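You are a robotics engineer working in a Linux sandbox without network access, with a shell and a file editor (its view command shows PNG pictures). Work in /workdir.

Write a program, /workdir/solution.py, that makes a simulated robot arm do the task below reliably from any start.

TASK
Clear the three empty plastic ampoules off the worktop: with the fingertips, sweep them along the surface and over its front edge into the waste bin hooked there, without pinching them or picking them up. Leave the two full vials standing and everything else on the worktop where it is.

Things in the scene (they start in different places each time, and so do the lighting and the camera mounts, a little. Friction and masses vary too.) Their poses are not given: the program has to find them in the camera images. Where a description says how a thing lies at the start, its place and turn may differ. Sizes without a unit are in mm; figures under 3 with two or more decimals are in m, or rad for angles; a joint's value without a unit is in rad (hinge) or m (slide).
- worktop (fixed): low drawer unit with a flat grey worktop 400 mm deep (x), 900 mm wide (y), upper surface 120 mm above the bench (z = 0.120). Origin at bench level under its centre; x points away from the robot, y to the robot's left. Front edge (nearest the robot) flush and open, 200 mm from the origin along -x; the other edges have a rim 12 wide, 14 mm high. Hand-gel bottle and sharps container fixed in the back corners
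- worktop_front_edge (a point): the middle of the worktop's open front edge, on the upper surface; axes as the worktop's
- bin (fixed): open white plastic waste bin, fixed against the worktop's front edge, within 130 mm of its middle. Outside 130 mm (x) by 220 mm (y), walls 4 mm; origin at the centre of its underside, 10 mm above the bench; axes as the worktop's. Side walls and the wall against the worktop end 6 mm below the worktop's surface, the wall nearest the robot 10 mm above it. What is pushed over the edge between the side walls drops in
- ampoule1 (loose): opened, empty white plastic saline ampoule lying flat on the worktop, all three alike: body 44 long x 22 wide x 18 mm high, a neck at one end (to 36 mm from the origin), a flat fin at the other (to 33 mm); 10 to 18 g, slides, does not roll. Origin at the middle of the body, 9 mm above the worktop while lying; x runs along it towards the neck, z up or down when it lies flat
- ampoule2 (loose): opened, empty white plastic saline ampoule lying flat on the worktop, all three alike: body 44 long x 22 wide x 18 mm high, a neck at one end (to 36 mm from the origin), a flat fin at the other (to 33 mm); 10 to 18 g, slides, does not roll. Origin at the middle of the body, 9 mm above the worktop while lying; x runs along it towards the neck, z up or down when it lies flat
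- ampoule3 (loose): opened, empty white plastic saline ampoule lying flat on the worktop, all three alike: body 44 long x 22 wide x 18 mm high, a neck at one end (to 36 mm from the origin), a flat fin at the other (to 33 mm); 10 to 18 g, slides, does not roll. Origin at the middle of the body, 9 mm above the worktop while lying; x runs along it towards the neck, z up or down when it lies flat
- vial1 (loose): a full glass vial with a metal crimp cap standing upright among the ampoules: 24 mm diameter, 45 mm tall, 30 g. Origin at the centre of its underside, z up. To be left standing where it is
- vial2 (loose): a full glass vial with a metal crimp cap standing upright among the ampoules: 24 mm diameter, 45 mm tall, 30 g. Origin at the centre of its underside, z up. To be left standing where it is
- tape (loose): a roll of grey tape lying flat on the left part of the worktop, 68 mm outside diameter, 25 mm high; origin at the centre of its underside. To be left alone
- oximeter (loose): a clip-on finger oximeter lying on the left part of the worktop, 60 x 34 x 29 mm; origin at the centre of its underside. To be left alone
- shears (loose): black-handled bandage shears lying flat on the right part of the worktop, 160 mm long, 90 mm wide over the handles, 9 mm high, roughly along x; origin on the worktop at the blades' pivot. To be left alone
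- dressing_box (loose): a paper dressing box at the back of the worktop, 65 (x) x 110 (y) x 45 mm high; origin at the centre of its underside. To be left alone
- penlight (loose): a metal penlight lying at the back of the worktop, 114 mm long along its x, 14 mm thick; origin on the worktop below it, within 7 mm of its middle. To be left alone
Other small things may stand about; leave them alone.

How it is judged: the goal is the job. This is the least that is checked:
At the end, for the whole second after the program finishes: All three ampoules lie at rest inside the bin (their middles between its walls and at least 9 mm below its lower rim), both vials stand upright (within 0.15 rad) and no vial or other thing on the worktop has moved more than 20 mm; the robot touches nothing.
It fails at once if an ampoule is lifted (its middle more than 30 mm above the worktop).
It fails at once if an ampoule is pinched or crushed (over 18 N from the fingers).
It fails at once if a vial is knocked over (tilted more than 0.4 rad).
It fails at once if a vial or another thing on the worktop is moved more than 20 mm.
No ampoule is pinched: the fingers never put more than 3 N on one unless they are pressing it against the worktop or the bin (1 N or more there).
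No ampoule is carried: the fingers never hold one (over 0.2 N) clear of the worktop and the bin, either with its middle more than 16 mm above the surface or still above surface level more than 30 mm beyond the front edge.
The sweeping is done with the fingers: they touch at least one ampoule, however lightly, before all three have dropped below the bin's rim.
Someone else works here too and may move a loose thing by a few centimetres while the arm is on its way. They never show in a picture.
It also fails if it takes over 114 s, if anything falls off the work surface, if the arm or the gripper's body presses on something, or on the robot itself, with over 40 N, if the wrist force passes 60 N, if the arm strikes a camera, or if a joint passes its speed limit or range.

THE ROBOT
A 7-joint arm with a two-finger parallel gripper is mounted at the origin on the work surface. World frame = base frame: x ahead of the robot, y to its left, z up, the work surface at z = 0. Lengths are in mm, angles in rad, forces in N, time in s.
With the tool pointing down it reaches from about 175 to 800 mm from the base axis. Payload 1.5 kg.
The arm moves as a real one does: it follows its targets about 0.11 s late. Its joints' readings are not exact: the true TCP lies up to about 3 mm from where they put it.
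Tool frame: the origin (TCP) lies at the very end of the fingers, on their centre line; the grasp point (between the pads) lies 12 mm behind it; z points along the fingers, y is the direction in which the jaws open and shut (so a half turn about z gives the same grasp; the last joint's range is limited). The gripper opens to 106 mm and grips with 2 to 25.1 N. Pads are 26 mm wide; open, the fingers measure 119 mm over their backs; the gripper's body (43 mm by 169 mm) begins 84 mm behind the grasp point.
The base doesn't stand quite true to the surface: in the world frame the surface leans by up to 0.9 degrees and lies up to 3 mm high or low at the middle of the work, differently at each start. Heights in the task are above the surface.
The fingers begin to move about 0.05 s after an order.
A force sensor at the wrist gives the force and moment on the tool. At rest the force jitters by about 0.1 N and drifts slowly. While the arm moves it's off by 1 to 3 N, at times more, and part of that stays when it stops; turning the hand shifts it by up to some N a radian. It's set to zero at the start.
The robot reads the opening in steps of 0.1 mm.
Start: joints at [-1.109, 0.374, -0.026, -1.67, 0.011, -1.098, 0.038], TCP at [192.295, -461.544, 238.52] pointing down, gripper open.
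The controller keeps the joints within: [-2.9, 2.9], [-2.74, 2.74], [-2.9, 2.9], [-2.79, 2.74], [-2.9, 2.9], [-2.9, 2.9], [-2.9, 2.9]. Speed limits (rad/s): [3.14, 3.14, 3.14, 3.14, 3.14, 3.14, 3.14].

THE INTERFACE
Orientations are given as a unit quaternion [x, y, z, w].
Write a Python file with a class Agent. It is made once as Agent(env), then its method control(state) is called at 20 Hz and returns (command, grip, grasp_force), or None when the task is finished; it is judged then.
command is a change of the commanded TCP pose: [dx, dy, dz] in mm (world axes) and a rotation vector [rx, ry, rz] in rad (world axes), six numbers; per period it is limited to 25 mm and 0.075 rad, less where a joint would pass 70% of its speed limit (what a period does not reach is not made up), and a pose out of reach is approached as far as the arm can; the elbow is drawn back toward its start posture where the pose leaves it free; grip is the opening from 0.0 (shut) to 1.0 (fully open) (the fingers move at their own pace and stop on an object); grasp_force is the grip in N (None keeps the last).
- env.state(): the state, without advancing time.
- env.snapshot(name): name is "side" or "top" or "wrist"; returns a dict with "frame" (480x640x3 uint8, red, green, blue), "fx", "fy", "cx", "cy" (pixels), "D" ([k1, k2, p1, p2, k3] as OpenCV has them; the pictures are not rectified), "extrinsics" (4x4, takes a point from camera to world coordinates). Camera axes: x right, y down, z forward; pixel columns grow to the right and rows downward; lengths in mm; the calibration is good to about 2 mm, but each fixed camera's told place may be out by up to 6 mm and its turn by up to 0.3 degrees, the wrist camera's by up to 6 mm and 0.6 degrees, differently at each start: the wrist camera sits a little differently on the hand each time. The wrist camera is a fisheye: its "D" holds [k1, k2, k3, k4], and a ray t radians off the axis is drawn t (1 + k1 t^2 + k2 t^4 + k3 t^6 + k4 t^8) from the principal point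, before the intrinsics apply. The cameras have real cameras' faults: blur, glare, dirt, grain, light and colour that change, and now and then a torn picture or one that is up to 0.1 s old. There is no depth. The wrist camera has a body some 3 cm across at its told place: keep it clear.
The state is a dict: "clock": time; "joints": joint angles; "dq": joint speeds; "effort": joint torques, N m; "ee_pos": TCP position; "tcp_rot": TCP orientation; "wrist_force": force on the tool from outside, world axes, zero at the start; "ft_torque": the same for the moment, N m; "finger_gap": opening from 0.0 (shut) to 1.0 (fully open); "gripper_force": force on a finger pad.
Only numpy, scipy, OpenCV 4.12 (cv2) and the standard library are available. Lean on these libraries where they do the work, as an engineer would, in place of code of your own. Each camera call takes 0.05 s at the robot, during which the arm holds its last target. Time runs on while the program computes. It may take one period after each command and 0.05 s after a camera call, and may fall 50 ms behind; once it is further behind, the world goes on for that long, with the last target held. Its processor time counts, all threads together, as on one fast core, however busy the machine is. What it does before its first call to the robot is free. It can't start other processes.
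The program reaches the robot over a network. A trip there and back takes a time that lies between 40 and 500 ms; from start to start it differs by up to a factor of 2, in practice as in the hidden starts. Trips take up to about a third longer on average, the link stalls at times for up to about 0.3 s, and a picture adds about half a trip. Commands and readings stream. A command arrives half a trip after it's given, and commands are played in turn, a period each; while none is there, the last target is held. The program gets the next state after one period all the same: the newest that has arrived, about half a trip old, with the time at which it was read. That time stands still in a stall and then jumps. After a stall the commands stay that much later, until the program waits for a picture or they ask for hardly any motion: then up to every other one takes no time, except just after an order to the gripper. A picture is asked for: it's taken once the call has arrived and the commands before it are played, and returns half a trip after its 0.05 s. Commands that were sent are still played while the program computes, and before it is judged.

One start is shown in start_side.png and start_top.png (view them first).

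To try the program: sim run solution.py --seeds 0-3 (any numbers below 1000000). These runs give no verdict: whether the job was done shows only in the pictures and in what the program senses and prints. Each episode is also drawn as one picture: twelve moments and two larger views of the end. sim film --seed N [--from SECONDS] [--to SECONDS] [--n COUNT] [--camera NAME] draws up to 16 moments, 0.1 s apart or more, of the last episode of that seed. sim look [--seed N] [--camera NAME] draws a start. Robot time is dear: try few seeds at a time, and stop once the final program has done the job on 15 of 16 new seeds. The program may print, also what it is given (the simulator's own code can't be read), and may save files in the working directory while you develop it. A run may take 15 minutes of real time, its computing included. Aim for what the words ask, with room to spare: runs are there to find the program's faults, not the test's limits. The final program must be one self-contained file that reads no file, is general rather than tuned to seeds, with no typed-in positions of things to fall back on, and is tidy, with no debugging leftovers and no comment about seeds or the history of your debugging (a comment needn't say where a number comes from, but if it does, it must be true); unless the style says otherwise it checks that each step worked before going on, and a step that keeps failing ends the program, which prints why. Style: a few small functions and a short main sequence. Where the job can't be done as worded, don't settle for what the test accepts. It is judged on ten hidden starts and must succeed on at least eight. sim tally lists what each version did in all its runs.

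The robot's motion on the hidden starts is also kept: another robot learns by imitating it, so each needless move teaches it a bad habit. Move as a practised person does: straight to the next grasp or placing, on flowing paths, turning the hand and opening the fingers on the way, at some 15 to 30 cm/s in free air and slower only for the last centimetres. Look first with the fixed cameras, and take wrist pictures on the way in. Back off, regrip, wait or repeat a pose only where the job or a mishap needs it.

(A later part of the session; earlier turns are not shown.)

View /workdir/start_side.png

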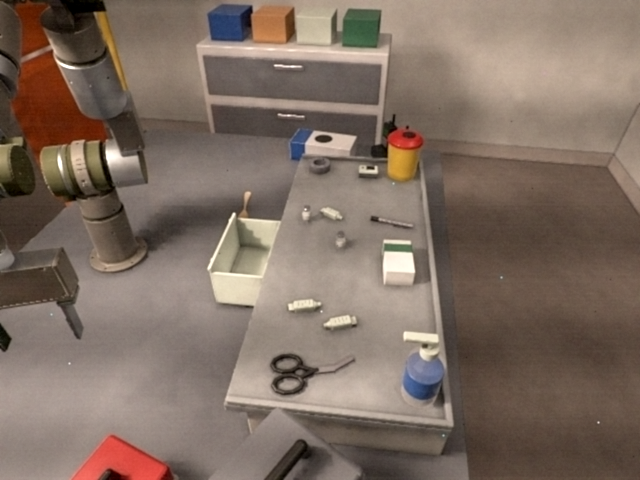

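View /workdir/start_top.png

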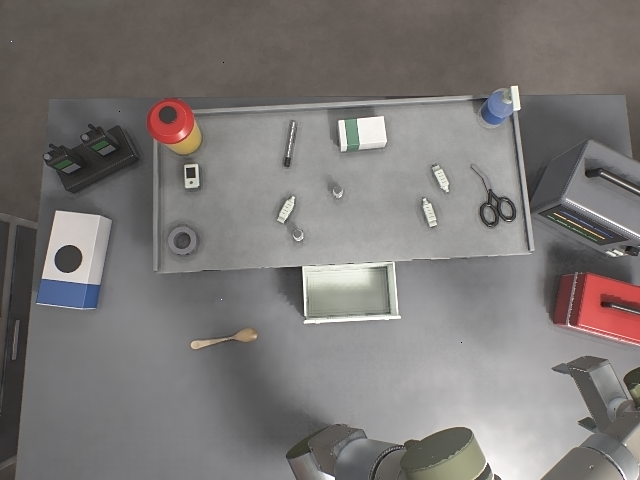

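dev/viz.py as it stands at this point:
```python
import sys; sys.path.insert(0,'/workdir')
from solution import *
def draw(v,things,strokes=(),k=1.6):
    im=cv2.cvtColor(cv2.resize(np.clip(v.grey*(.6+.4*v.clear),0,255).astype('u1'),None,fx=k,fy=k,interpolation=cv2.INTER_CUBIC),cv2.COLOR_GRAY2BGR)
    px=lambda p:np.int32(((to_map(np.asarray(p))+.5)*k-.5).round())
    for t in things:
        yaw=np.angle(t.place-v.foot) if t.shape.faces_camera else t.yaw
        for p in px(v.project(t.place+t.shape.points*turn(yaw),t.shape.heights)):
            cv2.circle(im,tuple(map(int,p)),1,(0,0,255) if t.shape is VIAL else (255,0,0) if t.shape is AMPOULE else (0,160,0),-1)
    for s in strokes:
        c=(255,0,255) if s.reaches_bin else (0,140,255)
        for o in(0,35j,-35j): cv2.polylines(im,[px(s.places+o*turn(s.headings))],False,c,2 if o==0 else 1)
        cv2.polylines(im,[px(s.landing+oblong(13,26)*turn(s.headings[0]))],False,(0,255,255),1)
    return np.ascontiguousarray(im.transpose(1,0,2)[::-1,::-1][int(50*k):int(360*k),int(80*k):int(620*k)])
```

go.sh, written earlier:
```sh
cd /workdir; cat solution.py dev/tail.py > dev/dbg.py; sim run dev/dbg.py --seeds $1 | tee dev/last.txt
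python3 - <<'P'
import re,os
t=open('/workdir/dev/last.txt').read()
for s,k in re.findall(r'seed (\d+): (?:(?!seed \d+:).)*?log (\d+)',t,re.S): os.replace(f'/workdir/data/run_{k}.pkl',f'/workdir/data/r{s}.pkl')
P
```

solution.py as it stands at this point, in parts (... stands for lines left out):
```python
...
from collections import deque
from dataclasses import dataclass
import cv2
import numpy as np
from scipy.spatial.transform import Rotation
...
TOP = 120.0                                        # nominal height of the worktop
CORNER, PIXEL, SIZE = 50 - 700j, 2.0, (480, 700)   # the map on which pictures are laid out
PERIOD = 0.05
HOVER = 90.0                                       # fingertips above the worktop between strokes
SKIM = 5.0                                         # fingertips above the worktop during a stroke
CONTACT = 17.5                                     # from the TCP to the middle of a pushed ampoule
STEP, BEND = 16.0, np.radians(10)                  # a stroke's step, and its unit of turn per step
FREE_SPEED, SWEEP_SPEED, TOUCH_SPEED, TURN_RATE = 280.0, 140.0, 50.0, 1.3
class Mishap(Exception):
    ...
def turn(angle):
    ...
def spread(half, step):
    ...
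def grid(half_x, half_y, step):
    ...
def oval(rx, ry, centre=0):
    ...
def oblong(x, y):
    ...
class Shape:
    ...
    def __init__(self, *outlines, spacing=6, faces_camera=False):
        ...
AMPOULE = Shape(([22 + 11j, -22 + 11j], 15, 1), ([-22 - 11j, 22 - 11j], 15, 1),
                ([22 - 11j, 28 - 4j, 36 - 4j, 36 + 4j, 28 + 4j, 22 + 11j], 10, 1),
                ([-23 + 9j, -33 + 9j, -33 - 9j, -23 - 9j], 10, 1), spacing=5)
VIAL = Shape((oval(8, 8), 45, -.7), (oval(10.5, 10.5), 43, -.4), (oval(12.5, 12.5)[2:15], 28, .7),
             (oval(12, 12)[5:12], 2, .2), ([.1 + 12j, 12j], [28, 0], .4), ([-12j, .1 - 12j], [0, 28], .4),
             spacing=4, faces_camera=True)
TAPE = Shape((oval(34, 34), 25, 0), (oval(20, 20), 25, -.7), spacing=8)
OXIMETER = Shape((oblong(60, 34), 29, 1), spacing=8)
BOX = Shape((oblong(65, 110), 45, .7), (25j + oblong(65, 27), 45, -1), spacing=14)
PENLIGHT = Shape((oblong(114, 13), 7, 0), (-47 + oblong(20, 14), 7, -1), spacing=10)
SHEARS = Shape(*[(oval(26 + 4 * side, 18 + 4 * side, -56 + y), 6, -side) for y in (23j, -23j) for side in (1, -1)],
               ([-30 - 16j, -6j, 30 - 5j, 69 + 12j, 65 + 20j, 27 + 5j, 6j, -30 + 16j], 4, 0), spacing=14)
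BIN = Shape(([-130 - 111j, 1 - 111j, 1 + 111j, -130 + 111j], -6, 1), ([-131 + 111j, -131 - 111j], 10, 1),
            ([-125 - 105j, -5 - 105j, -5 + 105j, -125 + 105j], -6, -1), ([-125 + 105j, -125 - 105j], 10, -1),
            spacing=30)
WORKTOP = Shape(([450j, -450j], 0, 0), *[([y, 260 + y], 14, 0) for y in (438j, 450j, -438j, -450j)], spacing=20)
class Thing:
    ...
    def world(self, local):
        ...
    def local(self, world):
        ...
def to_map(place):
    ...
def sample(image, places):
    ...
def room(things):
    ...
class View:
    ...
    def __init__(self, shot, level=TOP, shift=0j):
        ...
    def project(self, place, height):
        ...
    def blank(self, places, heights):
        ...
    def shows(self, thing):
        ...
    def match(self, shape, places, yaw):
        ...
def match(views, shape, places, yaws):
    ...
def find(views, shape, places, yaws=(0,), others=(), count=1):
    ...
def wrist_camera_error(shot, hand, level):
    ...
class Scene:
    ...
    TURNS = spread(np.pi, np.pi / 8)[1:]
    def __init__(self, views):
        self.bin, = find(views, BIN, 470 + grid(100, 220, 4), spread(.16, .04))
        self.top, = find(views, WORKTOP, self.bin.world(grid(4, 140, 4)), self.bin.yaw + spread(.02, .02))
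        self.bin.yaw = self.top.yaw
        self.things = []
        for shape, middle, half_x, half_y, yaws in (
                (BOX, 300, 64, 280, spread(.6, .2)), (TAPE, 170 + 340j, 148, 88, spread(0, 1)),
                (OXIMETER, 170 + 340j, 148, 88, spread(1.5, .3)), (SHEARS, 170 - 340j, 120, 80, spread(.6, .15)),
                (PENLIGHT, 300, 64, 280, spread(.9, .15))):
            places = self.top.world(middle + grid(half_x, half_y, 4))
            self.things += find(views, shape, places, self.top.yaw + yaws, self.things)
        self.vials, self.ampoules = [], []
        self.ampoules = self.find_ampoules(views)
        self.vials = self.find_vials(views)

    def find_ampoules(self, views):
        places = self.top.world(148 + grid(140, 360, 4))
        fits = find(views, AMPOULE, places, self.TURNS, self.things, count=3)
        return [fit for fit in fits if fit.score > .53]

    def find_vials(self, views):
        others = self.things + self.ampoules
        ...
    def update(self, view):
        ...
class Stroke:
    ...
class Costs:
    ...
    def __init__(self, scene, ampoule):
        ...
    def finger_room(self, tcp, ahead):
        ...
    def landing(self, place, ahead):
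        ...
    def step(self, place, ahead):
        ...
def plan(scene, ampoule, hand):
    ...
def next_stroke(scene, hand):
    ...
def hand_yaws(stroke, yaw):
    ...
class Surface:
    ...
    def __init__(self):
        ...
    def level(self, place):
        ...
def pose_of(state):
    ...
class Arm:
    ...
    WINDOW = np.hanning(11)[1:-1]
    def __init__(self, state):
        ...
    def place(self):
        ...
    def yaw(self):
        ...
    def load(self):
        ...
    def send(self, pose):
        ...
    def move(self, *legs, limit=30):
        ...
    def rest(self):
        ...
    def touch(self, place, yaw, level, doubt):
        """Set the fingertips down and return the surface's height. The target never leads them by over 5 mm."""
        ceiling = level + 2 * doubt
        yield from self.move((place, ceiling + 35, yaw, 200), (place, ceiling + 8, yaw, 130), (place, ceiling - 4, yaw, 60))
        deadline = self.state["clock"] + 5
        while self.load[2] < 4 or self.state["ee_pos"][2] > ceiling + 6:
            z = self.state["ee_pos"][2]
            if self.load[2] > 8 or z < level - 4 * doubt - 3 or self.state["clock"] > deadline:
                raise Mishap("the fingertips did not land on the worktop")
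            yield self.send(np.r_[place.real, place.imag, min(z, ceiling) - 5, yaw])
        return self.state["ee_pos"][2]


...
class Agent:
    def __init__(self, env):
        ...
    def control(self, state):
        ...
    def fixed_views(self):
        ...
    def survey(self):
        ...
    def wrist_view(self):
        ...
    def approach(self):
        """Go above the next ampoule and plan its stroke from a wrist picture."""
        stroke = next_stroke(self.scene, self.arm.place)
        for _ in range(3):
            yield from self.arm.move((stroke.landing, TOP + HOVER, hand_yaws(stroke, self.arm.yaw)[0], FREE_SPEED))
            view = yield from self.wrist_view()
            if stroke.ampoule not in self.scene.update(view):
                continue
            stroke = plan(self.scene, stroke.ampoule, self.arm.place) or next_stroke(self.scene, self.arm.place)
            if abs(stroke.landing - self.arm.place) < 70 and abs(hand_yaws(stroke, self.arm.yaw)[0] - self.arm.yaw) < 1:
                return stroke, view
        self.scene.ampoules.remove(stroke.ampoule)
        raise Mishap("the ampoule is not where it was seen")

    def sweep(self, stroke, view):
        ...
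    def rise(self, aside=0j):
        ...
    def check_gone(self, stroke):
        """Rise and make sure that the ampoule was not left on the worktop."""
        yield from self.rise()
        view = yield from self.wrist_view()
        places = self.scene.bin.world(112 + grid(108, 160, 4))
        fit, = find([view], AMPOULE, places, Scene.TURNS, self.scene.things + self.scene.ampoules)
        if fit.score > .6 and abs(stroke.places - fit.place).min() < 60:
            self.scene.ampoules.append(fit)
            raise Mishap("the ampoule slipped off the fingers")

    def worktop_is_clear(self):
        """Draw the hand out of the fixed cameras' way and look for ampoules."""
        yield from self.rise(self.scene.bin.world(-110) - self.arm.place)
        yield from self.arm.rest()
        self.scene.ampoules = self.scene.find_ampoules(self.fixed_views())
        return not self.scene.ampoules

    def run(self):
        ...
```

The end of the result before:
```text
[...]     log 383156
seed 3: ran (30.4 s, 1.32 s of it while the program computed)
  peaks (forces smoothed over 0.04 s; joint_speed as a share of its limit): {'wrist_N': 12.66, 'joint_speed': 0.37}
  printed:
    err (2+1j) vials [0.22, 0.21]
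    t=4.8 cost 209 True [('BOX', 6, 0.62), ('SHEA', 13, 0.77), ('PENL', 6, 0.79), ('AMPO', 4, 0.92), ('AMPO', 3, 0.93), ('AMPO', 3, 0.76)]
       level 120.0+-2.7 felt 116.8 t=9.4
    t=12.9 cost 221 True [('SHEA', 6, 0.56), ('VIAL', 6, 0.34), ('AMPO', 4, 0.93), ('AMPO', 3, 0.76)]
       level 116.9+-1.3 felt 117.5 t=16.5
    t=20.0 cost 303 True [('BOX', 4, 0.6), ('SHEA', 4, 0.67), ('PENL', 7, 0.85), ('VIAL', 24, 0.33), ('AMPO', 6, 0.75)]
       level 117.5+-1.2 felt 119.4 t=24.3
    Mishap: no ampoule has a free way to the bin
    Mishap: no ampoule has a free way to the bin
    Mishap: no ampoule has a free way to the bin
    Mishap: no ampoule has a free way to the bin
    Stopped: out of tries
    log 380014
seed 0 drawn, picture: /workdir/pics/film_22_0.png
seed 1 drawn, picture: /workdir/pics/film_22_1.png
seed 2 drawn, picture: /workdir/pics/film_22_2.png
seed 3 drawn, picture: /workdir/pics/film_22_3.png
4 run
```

```bash
cd /workdir; cat > dev/show.py <<'E'
import pickle,sys
from viz import *
import solution as S
rows=[]
for s in sys.argv[1:]:
    L=pickle.load(open(f'data/r{s}.pkl','rb')); ims=[]
    for kind,i,th,k,err,lv in L['ev']:
        if kind!='hover': continue
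        n,c,st=L['shots'][i]; v=View(c,lv,err*turn(pose_of(st)[3]))
        ims.append(draw(v,[Thing(getattr(S,t[0]),*t[1:]) for t in th],[Stroke(None,k[0],k[1],k[2],0,k[3])],k=1.2))
    ims=(ims+[ims[0]*0]*3)[:3]; rows.append(np.hstack(ims))
cv2.imwrite('pics/a.png',np.vstack(rows))
e=[]
for s in sys.argv[1:]:
    L=pickle.load(open(f'data/r{s}.pkl','rb')); e.append(np.vstack([cv2.resize(c['frame'][80:360,100:540,::-1],None,fx=1.1,fy=1.1) for n,c,_ in (L['shots'][0],L['shots'][-1])]))
e+=[e[0]*0]*(-len(e)%4)
cv2.imwrite('pics/b.png',np.vstack([np.hstack(e[i:i+4]) for i in range(0,len(e),4)]))
E
python3 dev/show.py 0 1 2 3
```

View /workdir/pics/a.png

View /workdir/pics/b.png

View /workdir/pics/film_22_3.png

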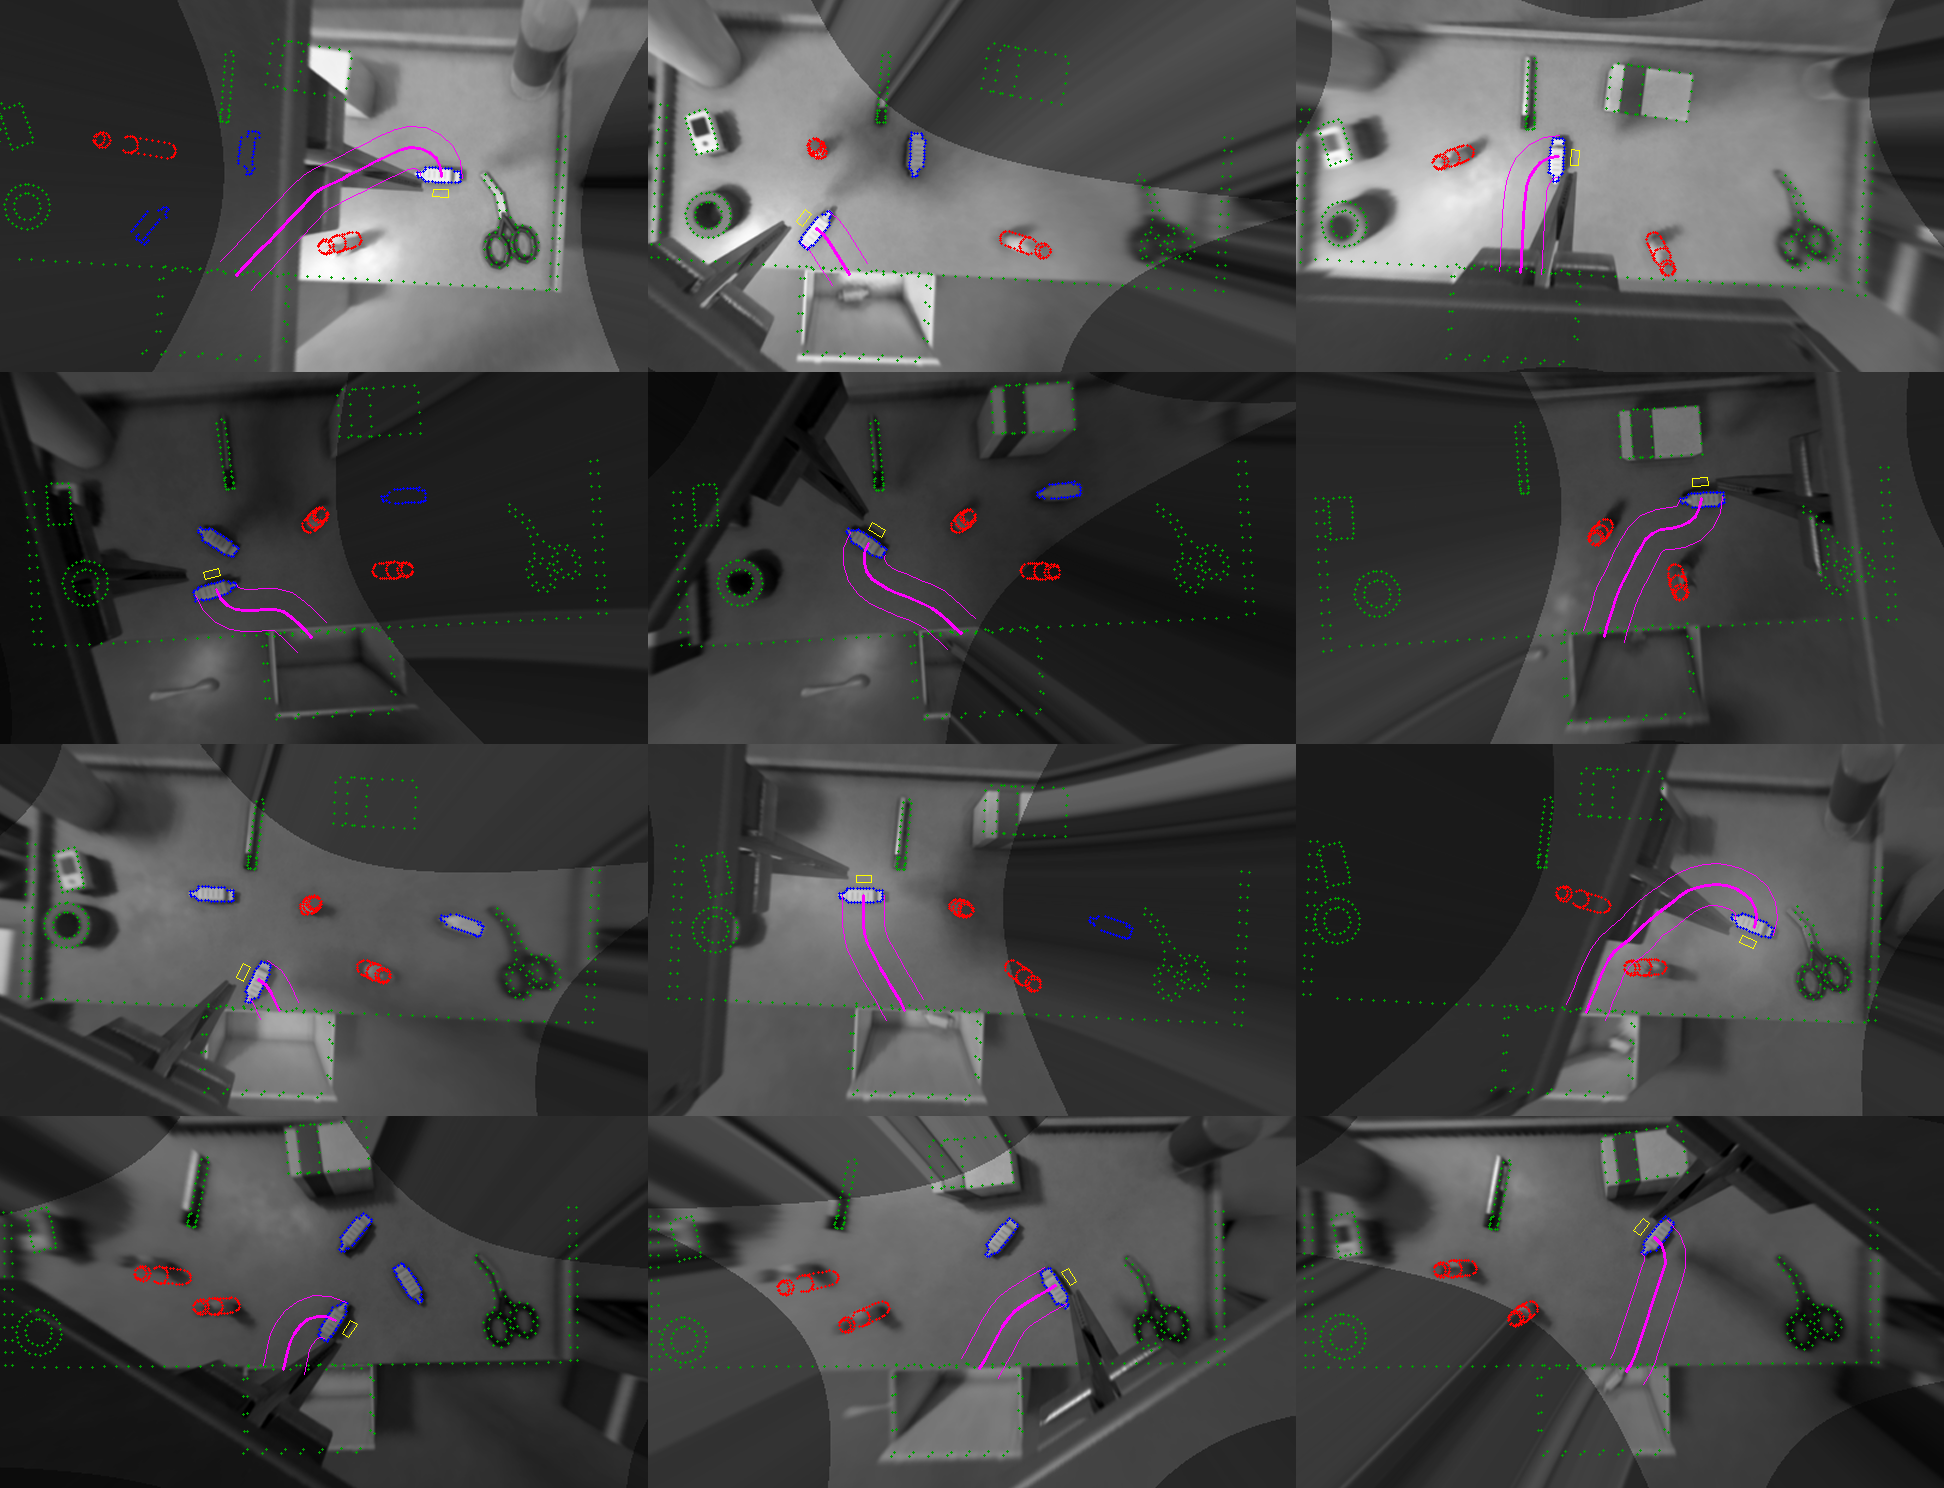

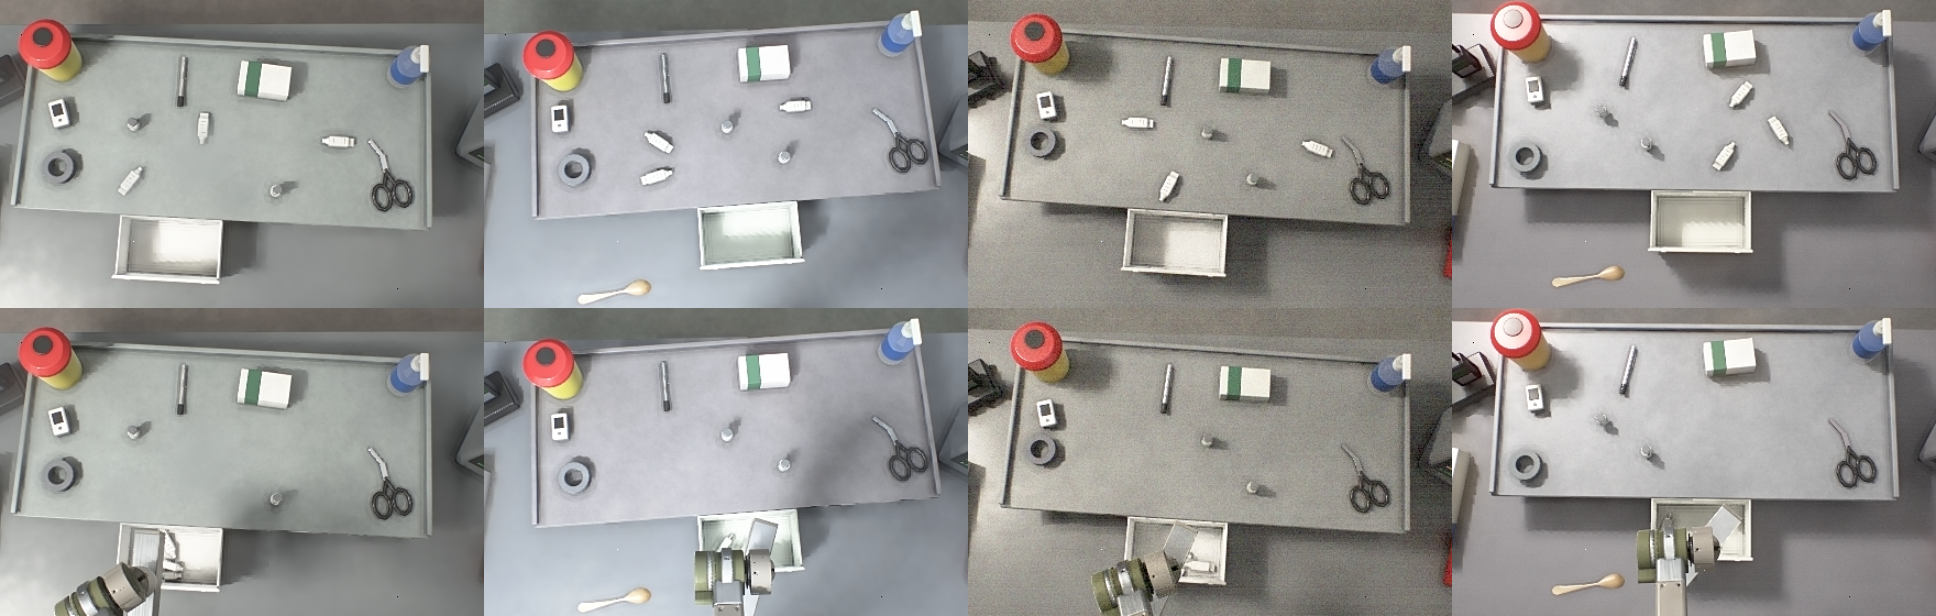

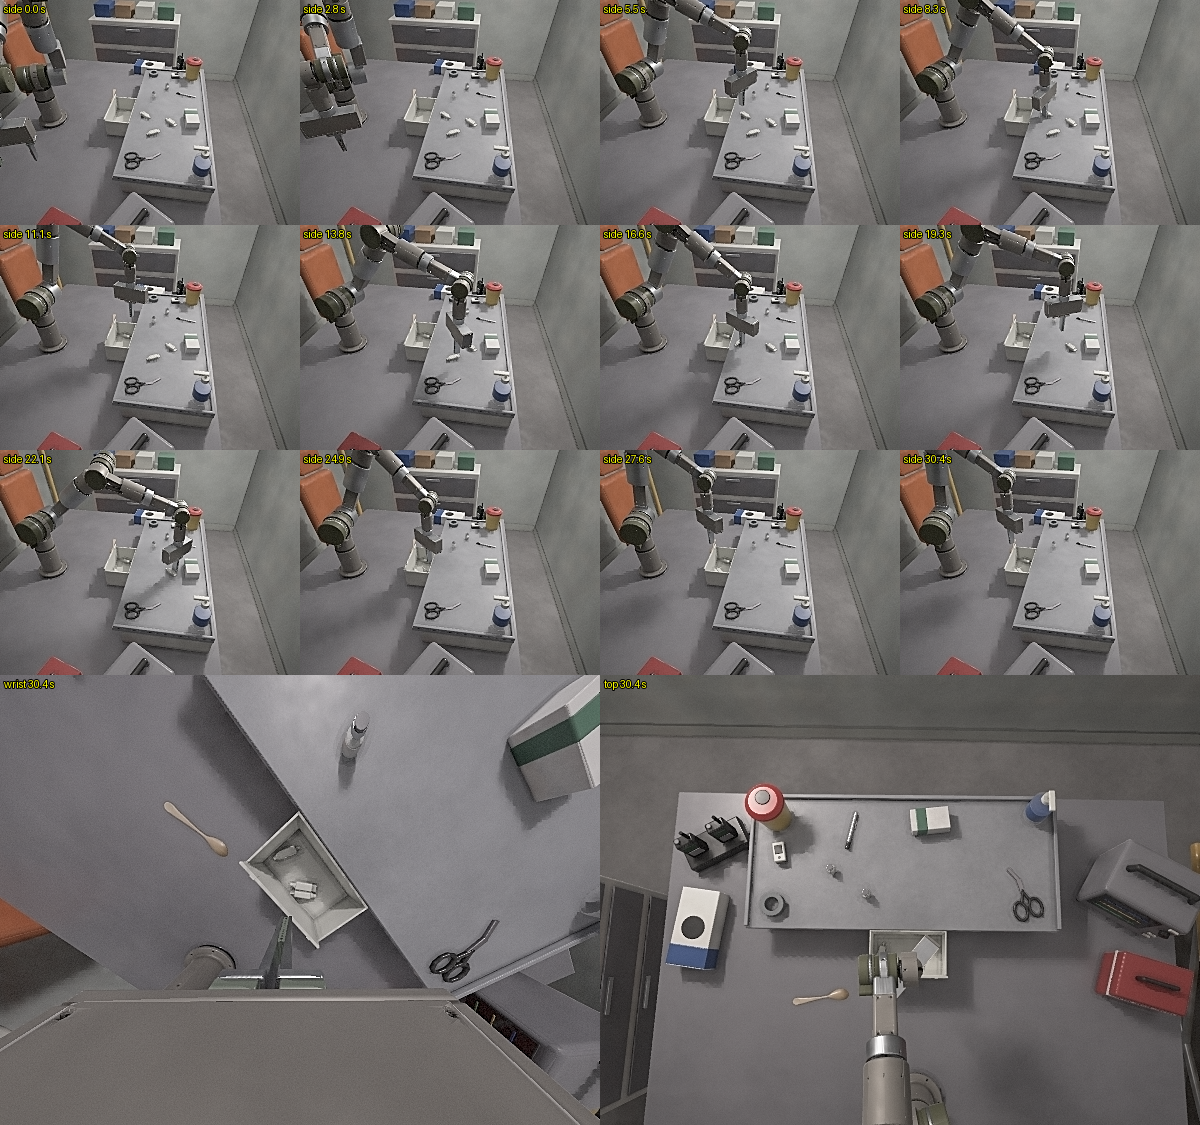

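```bash
cd /workdir; cat > dev/m.py <<'E'
import pickle,sys
from viz import *
import solution as S
ims=[]
for s in sys.argv[1:]:
    L=pickle.load(open(f'data/r{s}.pkl','rb'))
    th=[Thing(getattr(S,t[0]),*t[1:]) for t in L['ev'][-1][2]]; top=th[1]
    vs=[View(c) for n,c,_ in L['shots'][-3:-1]]
    print(s,[(np.round(top.local(f.place)),round(float(f.score),2)) for f in find(vs,AMPOULE,top.world(148+grid(140,360,4)),Scene.TURNS,th[2:7],count=3)])
    t=np.array([a['clock'] for a,_ in L['states']]);p=np.array([a['ee_pos'] for a,_ in L['states']]);f=np.array([a['wrist_force'] for a,_ in L['states']]);dq=np.array([a['dq'] for a,_ in L['states']]);q=np.array([a['joints'] for a,_ in L['states']])
    k=np.r_[True,np.diff(t)>.01];t,p,f=t[k],p[k],f[k]
    v=np.r_[0,np.linalg.norm(np.diff(p,axis=0),axis=1)/np.diff(t)]
    im=np.full((330,1900,3),255,'u1')
    for x in range(35): cv2.line(im,(x*55,0),(x*55,330),(225,)*3)
    for y,c in((v,(255,0,0)),((p[:,2]-110)*2.5,(0,150,0)),(f[:,2]*10,(0,0,255))): cv2.polylines(im,[np.int32(np.c_[t*55,310-y])],False,c)
    ims.append(im); print('  q',q.min(0).round(2),q.max(0).round(2))
cv2.imwrite('pics/a.png',np.vstack(ims))
E
python3 dev/m.py 0 1 2 3
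```

View /workdir/pics/a.png

```text
0 [(np.complex128(9+276j), 0.47), (np.complex128(9-116j), 0.42), (np.complex128(95-320j), 0.42)]
  q [-1.11  0.25 -0.13 -2.02 -0.34 -1.24 -1.01] [ 0.56  0.77  0.45 -1.25  0.08 -0.79  1.43]
1 [(np.complex128(164+357j), 0.41), (np.complex128(12-289j), 0.39), (np.complex128(11-332j), 0.36)]
  q [-1.11  0.16 -0.11 -2.04 -0.38 -1.45 -1.66] [ 0.33  0.92  0.53 -0.93  0.08 -0.79  2.43]
2 [(np.complex128(168+328j), 0.48), (np.complex128(268+327j), 0.37), (np.complex128(8-172j), 0.36)]
  q [-1.11  0.15 -0.12 -2.1  -0.37 -1.35 -0.87] [ 0.29  0.88  0.49 -0.98  0.07 -0.77  1.93]
3 [(np.complex128(7+343j), 0.61), (np.complex128(8-344j), 0.56), (np.complex128(7+309j), 0.48)]
  q [-1.11  0.22 -0.23 -1.99 -0.29 -1.39 -2.37] [ 0.33  0.89  0.41 -1.    0.13 -0.8   0.62]
```

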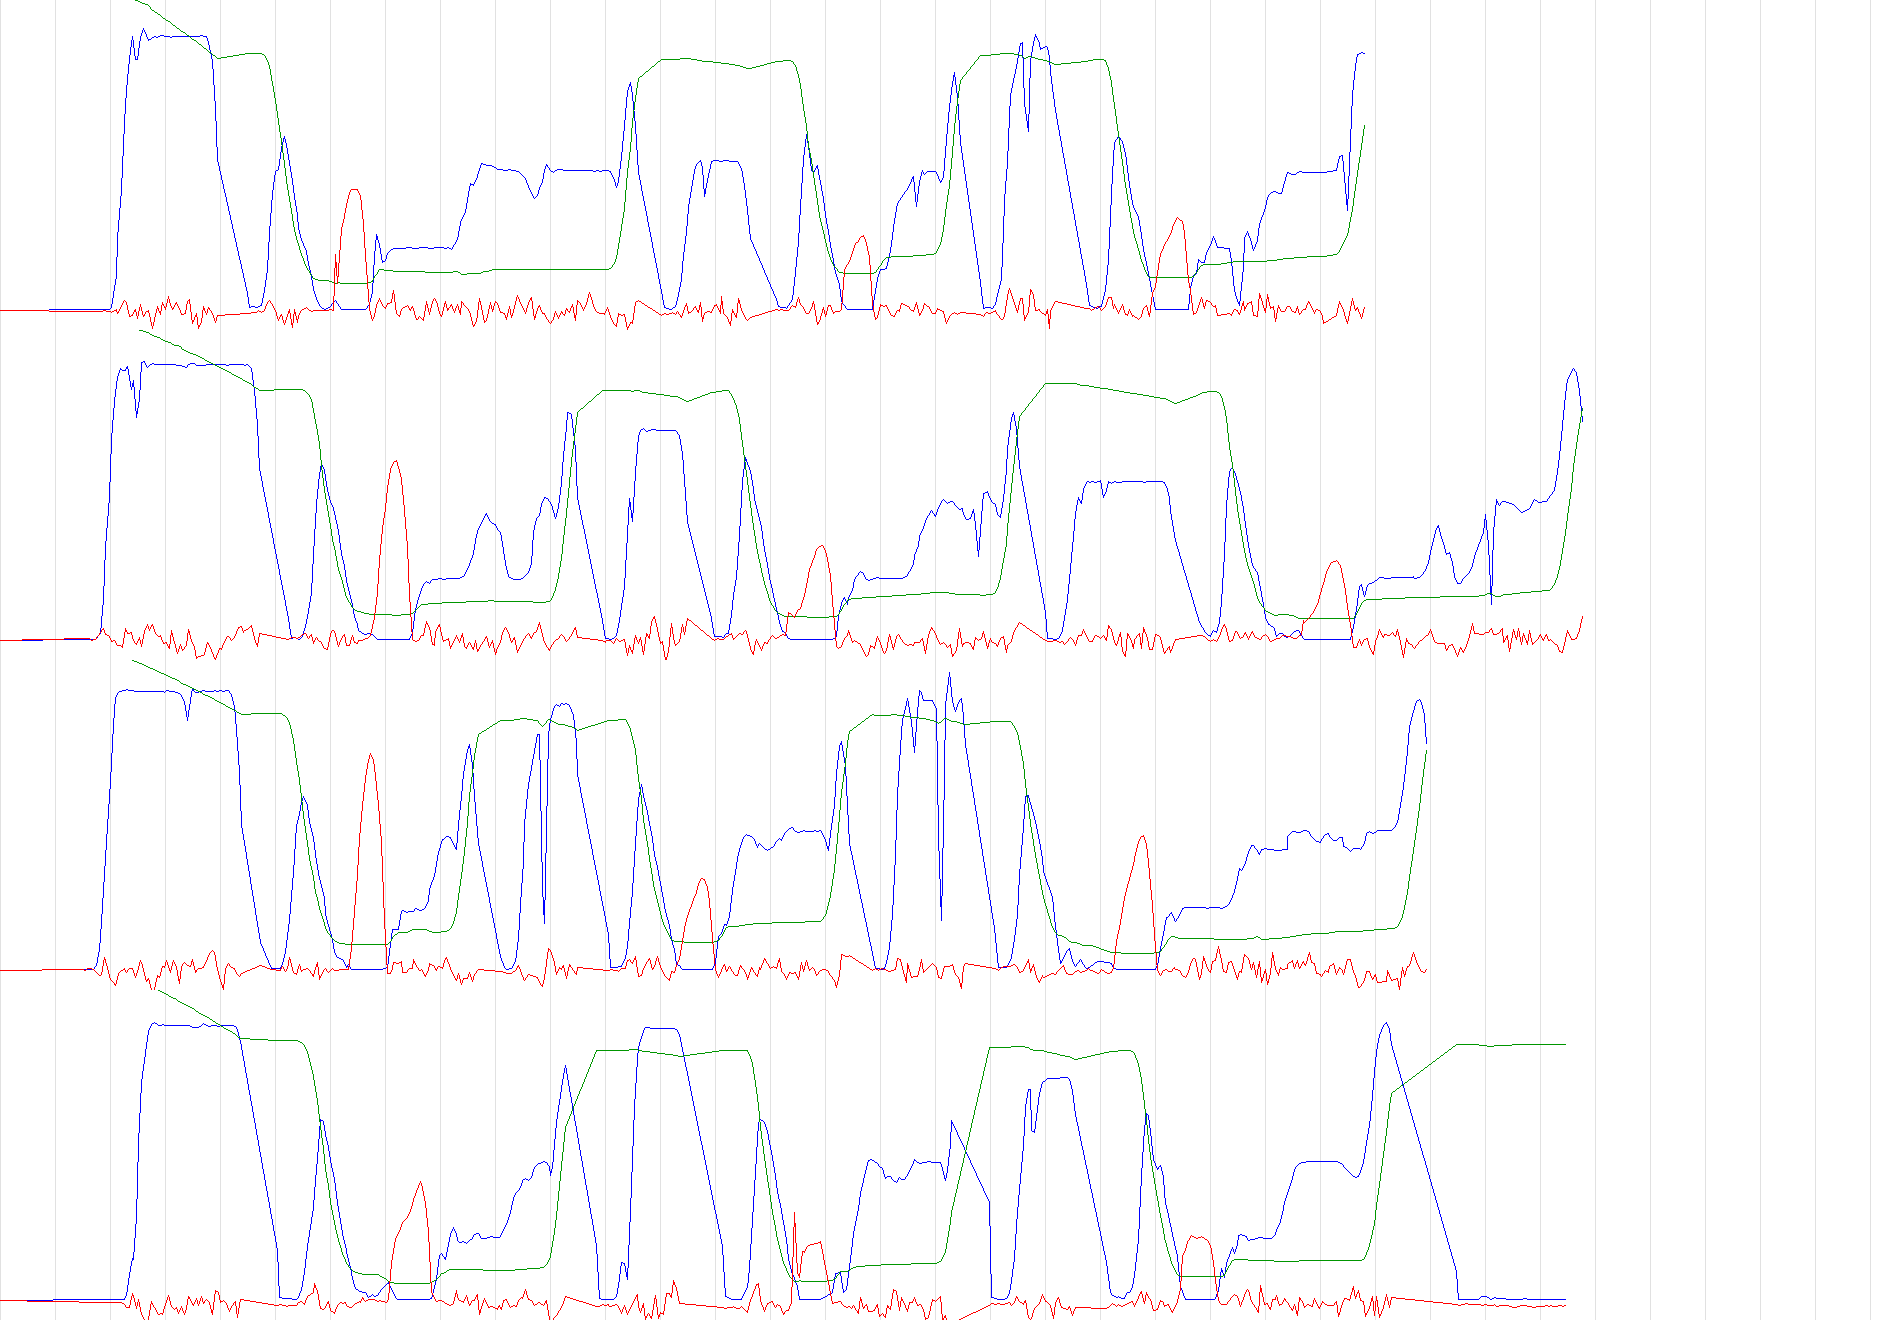

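```bash
cd /workdir; python3 - <<'E'
s=open('solution.py').read()
def R(a,b):
    global s
    assert s.count(a)==1,a
    s=s.replace(a,b)
R('''self.ampoules = self.find_ampoules(views)
        self.vials''','''self.ampoules = self.find_ampoules(views, least=.45)
        self.vials''')
R('''def find_ampoules(self, views):
        places = self.top.world(148 + grid(140, 360, 4))''','''def find_ampoules(self, views, least):
        places = self.top.world(156 + grid(132, 360, 4))''')
R("if fit.score > .53]","if fit.score > least]")
R("find_ampoules(self.fixed_views())","find_ampoules(self.fixed_views(), least=.58)")
R("self.move((place, ceiling + 35, yaw, 200), (place, ceiling + 8, yaw, 130), (place, ceiling - 4, yaw, 60))",
  "self.move((place, level + 70, yaw, 200), (place, ceiling + 12, yaw, 180), (place, ceiling - 4, yaw, 70))")
R("min(z, ceiling) - 5, yaw","min(z, ceiling) - 4.5, yaw")
R('''            yield from self.arm.move((stroke.landing, TOP + HOVER, hand_yaws(stroke, self.arm.yaw)[0], FREE_SPEED))
''','''            yaw = hand_yaws(stroke, self.arm.yaw)[0]
            yield from self.arm.move((stroke.landing - 22 * turn(yaw), TOP + HOVER, yaw, FREE_SPEED))
''')
R("self.arm.place) < 70 and","self.arm.place) < 80 and")
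R('''        places = self.scene.bin.world(112 + grid(108, 160, 4))
''','''        self.scene.update(view)
        places = self.scene.bin.world(112 + grid(108, 160, 4))
''')
open('solution.py','w').write(s)
s=open('dev/tail.py').read()
s+='''    def check_gone(s,k):
        old=s.all(); yield from super().check_gone(k); new=s.all()
        print('   gone',[(n[0][:4],round(min(abs(o[1]-n[1]) for o in old if o[0]==n[0])),round(n[3],2)) for n in new if n not in old])
'''
open('dev/tail.py','w').write(s)
E
bash dev/go.sh 4-11 | grep -v drawn; python3 dev/show.py 4 5 6 7 8 9 10 11
```

View /workdir/pics/b.png

```text
seed 4: ran (30.76 s, 1.93 s of it while the program computed)
  peaks (forces smoothed over 0.04 s; joint_speed as a share of its limit): {'wrist_N': 12.83, 'joint_speed': 0.4}
  printed:
    err -2.3j vials [0.4, 0.37]
    t=5.7 cost 227 True [('BOX', 5, 0.78), ('PENL', 9, 0.59), ('VIAL', 5, 0.5), ('AMPO', 2, 0.93), ('AMPO', 3, 0.93)]
       level 120.0+-2.8 felt 123.0 t=9.4
       gone [('VIAL', 5, 0.48), ('AMPO', 4, 0.91)]
    t=12.6 cost 313 True [('OXIM', 7, 0.89), ('PENL', 4, 0.68), ('AMPO', 5, 0.92), ('AMPO', 3, 0.92)]
       level 123.1+-1.3 felt 122.6 t=17.2
       gone [('BOX', 10, 0.63), ('VIAL', 1, 0.41)]
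    t=20.9 cost 555 True [('OXIM', 7, 0.84), ('VIAL', 138, 0.32), ('AMPO', 4, 0.93)]
       level 122.5+-0.9 felt 121.8 t=26.9
    Done: no ampoule is left on the worktop
    log 387934
seed 5: ran (28.7 s, 1.65 s of it while the program computed)
  peaks (forces smoothed over 0.04 s; joint_speed as a share of its limit): {'wrist_N': 14.73, 'joint_speed': 0.35}
  printed:
    err (-3.8+2.5j) vials [0.38, 0.35]
    t=4.3 cost 956 True [('BOX', 6, 0.7), ('SHEA', 4, 0.59), ('VIAL', 233, 0.34), ('AMPO', 4, 0.93), ('AMPO', 5, 0.91), ('AMPO', 4, 0.89)]
       level 120.0+-3.2 felt 115.7 t=10.7
       gone [('BOX', 6, 0.72), ('AMPO', 4, 0.94), ('AMPO', 3, 0.93)]
    t=13.8 cost 169 True [('BOX', 3, 0.75), ('AMPO', 1, 0.94), ('AMPO', 1, 0.93)]
       level 117.0+-1.6 felt 118.3 t=17.0
       gone [('PENL', 7, 0.61), ('VIAL', 6, 0.44), ('VIAL', 6, 0.34), ('AMPO', 1, 0.92)]
    t=20.9 cost 272 True [('BOX', 1, 0.63), ('SHEA', 12, 0.61), ('PENL', 13, 0.81), ('AMPO', 2, 0.93)]
       level 117.7+-0.6 felt 117.4 t=24.8
    Done: no ampoule is left on the worktop
    log 385531
seed 6: ran (26.97 s, 1.2 s of it while the program computed)
  peaks (forces smoothed over 0.04 s; joint_speed as a share of its limit): {'wrist_N': 11.26, 'joint_speed': 0.47}
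  printed:
    err (3+1.5j) vials [0.41, 0.39]
    t=3.7 cost 374 True [('BOX', 4, 0.72), ('SHEA', 1, 0.7), ('VIAL', 35, 0.33), ('VIAL', 265, 0.32), ('AMPO', 6, 0.93), ('AMPO', 1, 0.9)]
       level 120.0+-3.2 felt 121.1 t=8.5
       gone [('BOX', 5, 0.68), ('PENL', 2, 0.57), ('VIAL', 38, 0.59), ('VIAL', 2, 0.58), ('AMPO', 11, 0.91)]
    t=11.6 cost 301 True [('BOX', 4, 0.74), ('PENL', 5, 0.76), ('VIAL', 5, 0.41), ('AMPO', 6, 0.9)]
       level 120.8+-1.2 felt 121.3 t=16.3
       gone [('BOX', 3, 0.7), ('PENL', 3, 0.59), ('VIAL', 3, 0.62), ('VIAL', 1, 0.56)]
    t=19.9 cost 362 True [('TAPE', 4, 0.6), ('OXIM', 6, 0.94), ('VIAL', 4, 0.38), ('VIAL', 4, 0.3), ('AMPO', 3, 0.92)]
       level 121.1+-1.9 felt 123.0 t=23.5
    Done: no ampoule is left on the worktop
    log 426368
seed 7: ran (30.14 s, 1.31 s of it while the program computed)
  peaks (forces smoothed over 0.04 s; joint_speed as a share of its limit): {'wrist_N': 9.54, 'joint_speed': 0.43}
  printed:
    err (2.5-1.3j) vials [0.46, 0.4]
    t=5.3 cost 84 True [('PENL', 13, 0.74), ('AMPO', 2, 0.93), ('AMPO', 4, 0.77)]
       level 120.0+-2.8 felt 122.1 t=7.9
       gone [('BOX', 5, 0.75), ('PENL', 4, 0.72), ('AMPO', 4, 0.94), ('AMPO', 2, 0.75)]
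    t=11.7 cost 289 True [('TAPE', 3, 0.64), ('OXIM', 1, 0.93), ('PENL', 22, 0.75), ('VIAL', 8, 0.32), ('AMPO', 7, 0.93)]
       level 122.2+-1.7 felt 124.9 t=15.7
       gone [('PENL', 18, 0.69)]
    t=20.9 cost 374 True [('BOX', 3, 0.59), ('PENL', 12, 0.66), ('VIAL', 4, 0.31), ('AMPO', 4, 0.93)]
       level 120.5+-1.2 felt 120.4 t=26.2
    Done: no ampoule is left on the worktop
    log 362871
seed 8: ran (33.81 s, 1.5 s of it while the program computed)
  peaks (forces smoothed over 0.04 s; joint_speed as a share of its limit): {'wrist_N': 13.34, 'joint_speed': 0.42}
  printed:
    err (4-2j) vials [0.45, 0.37]
    t=4.3 cost 498 True [('BOX', 4, 0.72), ('SHEA', 4, 0.8), ('VIAL', 4, 0.32), ('AMPO', 3, 0.94)]
       level 120.0+-3.1 felt 120.2 t=9.9
       gone [('BOX', 6, 0.74), ('PENL', 9, 0.69), ('VIAL', 4, 0.53), ('VIAL', 9, 0.35), ('AMPO', 3, 0.68), ('AMPO', 2, 0.93)]
    t=14.7 cost 401 True [('PENL', 8, 0.72), ('VIAL', 5, 0.39), ('AMPO', 1, 0.91), ('AMPO', 3, 0.93)]
       level 120.1+-2.3 felt 119.4 t=19.8
       gone [('BOX', 6, 0.74), ('VIAL', 3, 0.6), ('VIAL', 5, 0.38)]
    t=24.6 cost 483 True [('TAPE', 2, 0.75), ('OXIM', 4, 0.94), ('AMPO', 3, 0.94)]
       level 119.3+-1.3 felt 119.8 t=30.1
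    Done: no ampoule is left on the worktop
    log 414024
seed 9: ran (29.51 s, 1.75 s of it while the program computed)
  peaks (forces smoothed over 0.04 s; joint_speed as a share of its limit): {'wrist_N': 16.68, 'joint_speed': 0.47}
  printed:
    err (2.5+2.5j) vials [0.22, 0.19]
    t=4.0 cost 732 True [('BOX', 8, 0.63), ('SHEA', 10, 0.74), ('AMPO', 7, 0.91), ('AMPO', 7, 0.9), ('AMPO', 9, 0.88)]
       level 120.0+-3.4 felt 121.7 t=9.8
       gone [('BOX', 9, 0.74), ('PENL', 12, 0.76), ('VIAL', 6, 0.54), ('AMPO', 4, 0.91), ('AMPO', 5, 0.93)]
    t=13.0 cost 254 True [('BOX', 4, 0.77), ('PENL', 8, 0.83), ('AMPO', 3, 0.94), ('AMPO', 3, 0.94)]
       level 120.9+-2.0 felt 119.2 t=17.4
       gone [('BOX', 5, 0.71), ('PENL', 7, 0.73), ('VIAL', 0, 0.53), ('AMPO', 4, 0.9)]
    t=20.8 cost 371 True [('BOX', 6, 0.76), ('SHEA', 5, 0.61), ('PENL', 15, 0.79), ('VIAL', 18, 0.31), ('AMPO', 3, 0.92)]
       level 120.0+-1.0 felt 119.1 t=25.7
    Done: no ampoule is left on the worktop
    log 398917
seed 10: ran (30.57 s, 1.29 s of it while the program computed)
  peaks (forces smoothed over 0.04 s; joint_speed as a share of its limit): {'wrist_N': 20.17, 'joint_speed': 0.41}
  printed:
    err (3.5-3.3j) vials [0.48, 0.48]
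    t=4.5 cost 110 True [('BOX', 2, 0.73), ('AMPO', 1, 0.92), ('AMPO', 3, 0.94), ('AMPO', 1, 0.92)]
       level 120.0+-2.7 felt 121.4 t=7.8
       gone [('BOX', 5, 0.74), ('VIAL', 8, 0.38), ('AMPO', 3, 0.93), ('AMPO', 4, 0.94)]
    t=14.4 cost 477 True [('BOX', 5, 0.74), ('SHEA', 3, 0.68), ('PENL', 17, 0.8), ('VIAL', 292, 0.33), ('VIAL', 72, 0.3), ('AMPO', 4, 0.93), ('AMPO', 5, 0.93)]
       level 121.4+-1.3 felt 120.1 t=19.4
       gone [('BOX', 9, 0.76), ('VIAL', 0, 0.44), ('AMPO', 5, 0.95)]
    t=22.5 cost 299 True [('BOX', 9, 0.73), ('SHEA', 11, 0.66), ('PENL', 8, 0.8), ('VIAL', 23, 0.33), ('AMPO', 4, 0.93)]
       level 120.9+-0.7 felt 120.4 t=26.7
    Done: no ampoule is left on the worktop
    log 425576
seed 11: ran (27.09 s, 1.36 s of it while the program computed)
  peaks (forces smoothed over 0.04 s; joint_speed as a share of its limit): {'wrist_N': 16.03, 'joint_speed': 0.34}
  printed:
    err (5+2j) vials [0.29, 0.1]
    t=4.8 cost 151 True [('BOX', 6, 0.78), ('PENL', 3, 0.69), ('VIAL', 10, 0.45), ('VIAL', 122, 0.33), ('AMPO', 7, 0.93), ('AMPO', 6, 0.92), ('AMPO', 7, 0.94)]
       level 120.0+-2.8 felt 117.0 t=8.6
       gone [('PENL', 4, 0.74), ('VIAL', 6, 0.49), ('VIAL', 4, 0.42), ('AMPO', 3, 0.71), ('AMPO', 1, 0.91)]
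    t=11.4 cost 170 True [('OXIM', 5, 0.79), ('PENL', 17, 0.8), ('VIAL', 178, 0.3), ('AMPO', 4, 0.94)]
       level 116.8+-1.5 felt 116.0 t=14.8
       gone [('TAPE', 4, 0.57), ('OXIM', 6, 0.67), ('PENL', 15, 0.7)]
    t=18.0 cost 516 True [('BOX', 4, 0.75), ('VIAL', 9, 0.57), ('VIAL', 8, 0.54), ('AMPO', 2, 0.93)]
       level 117.9+-1.0 felt 117.7 t=23.7
    Done: no ampoule is left on the worktop
    log 374452
8 run
```

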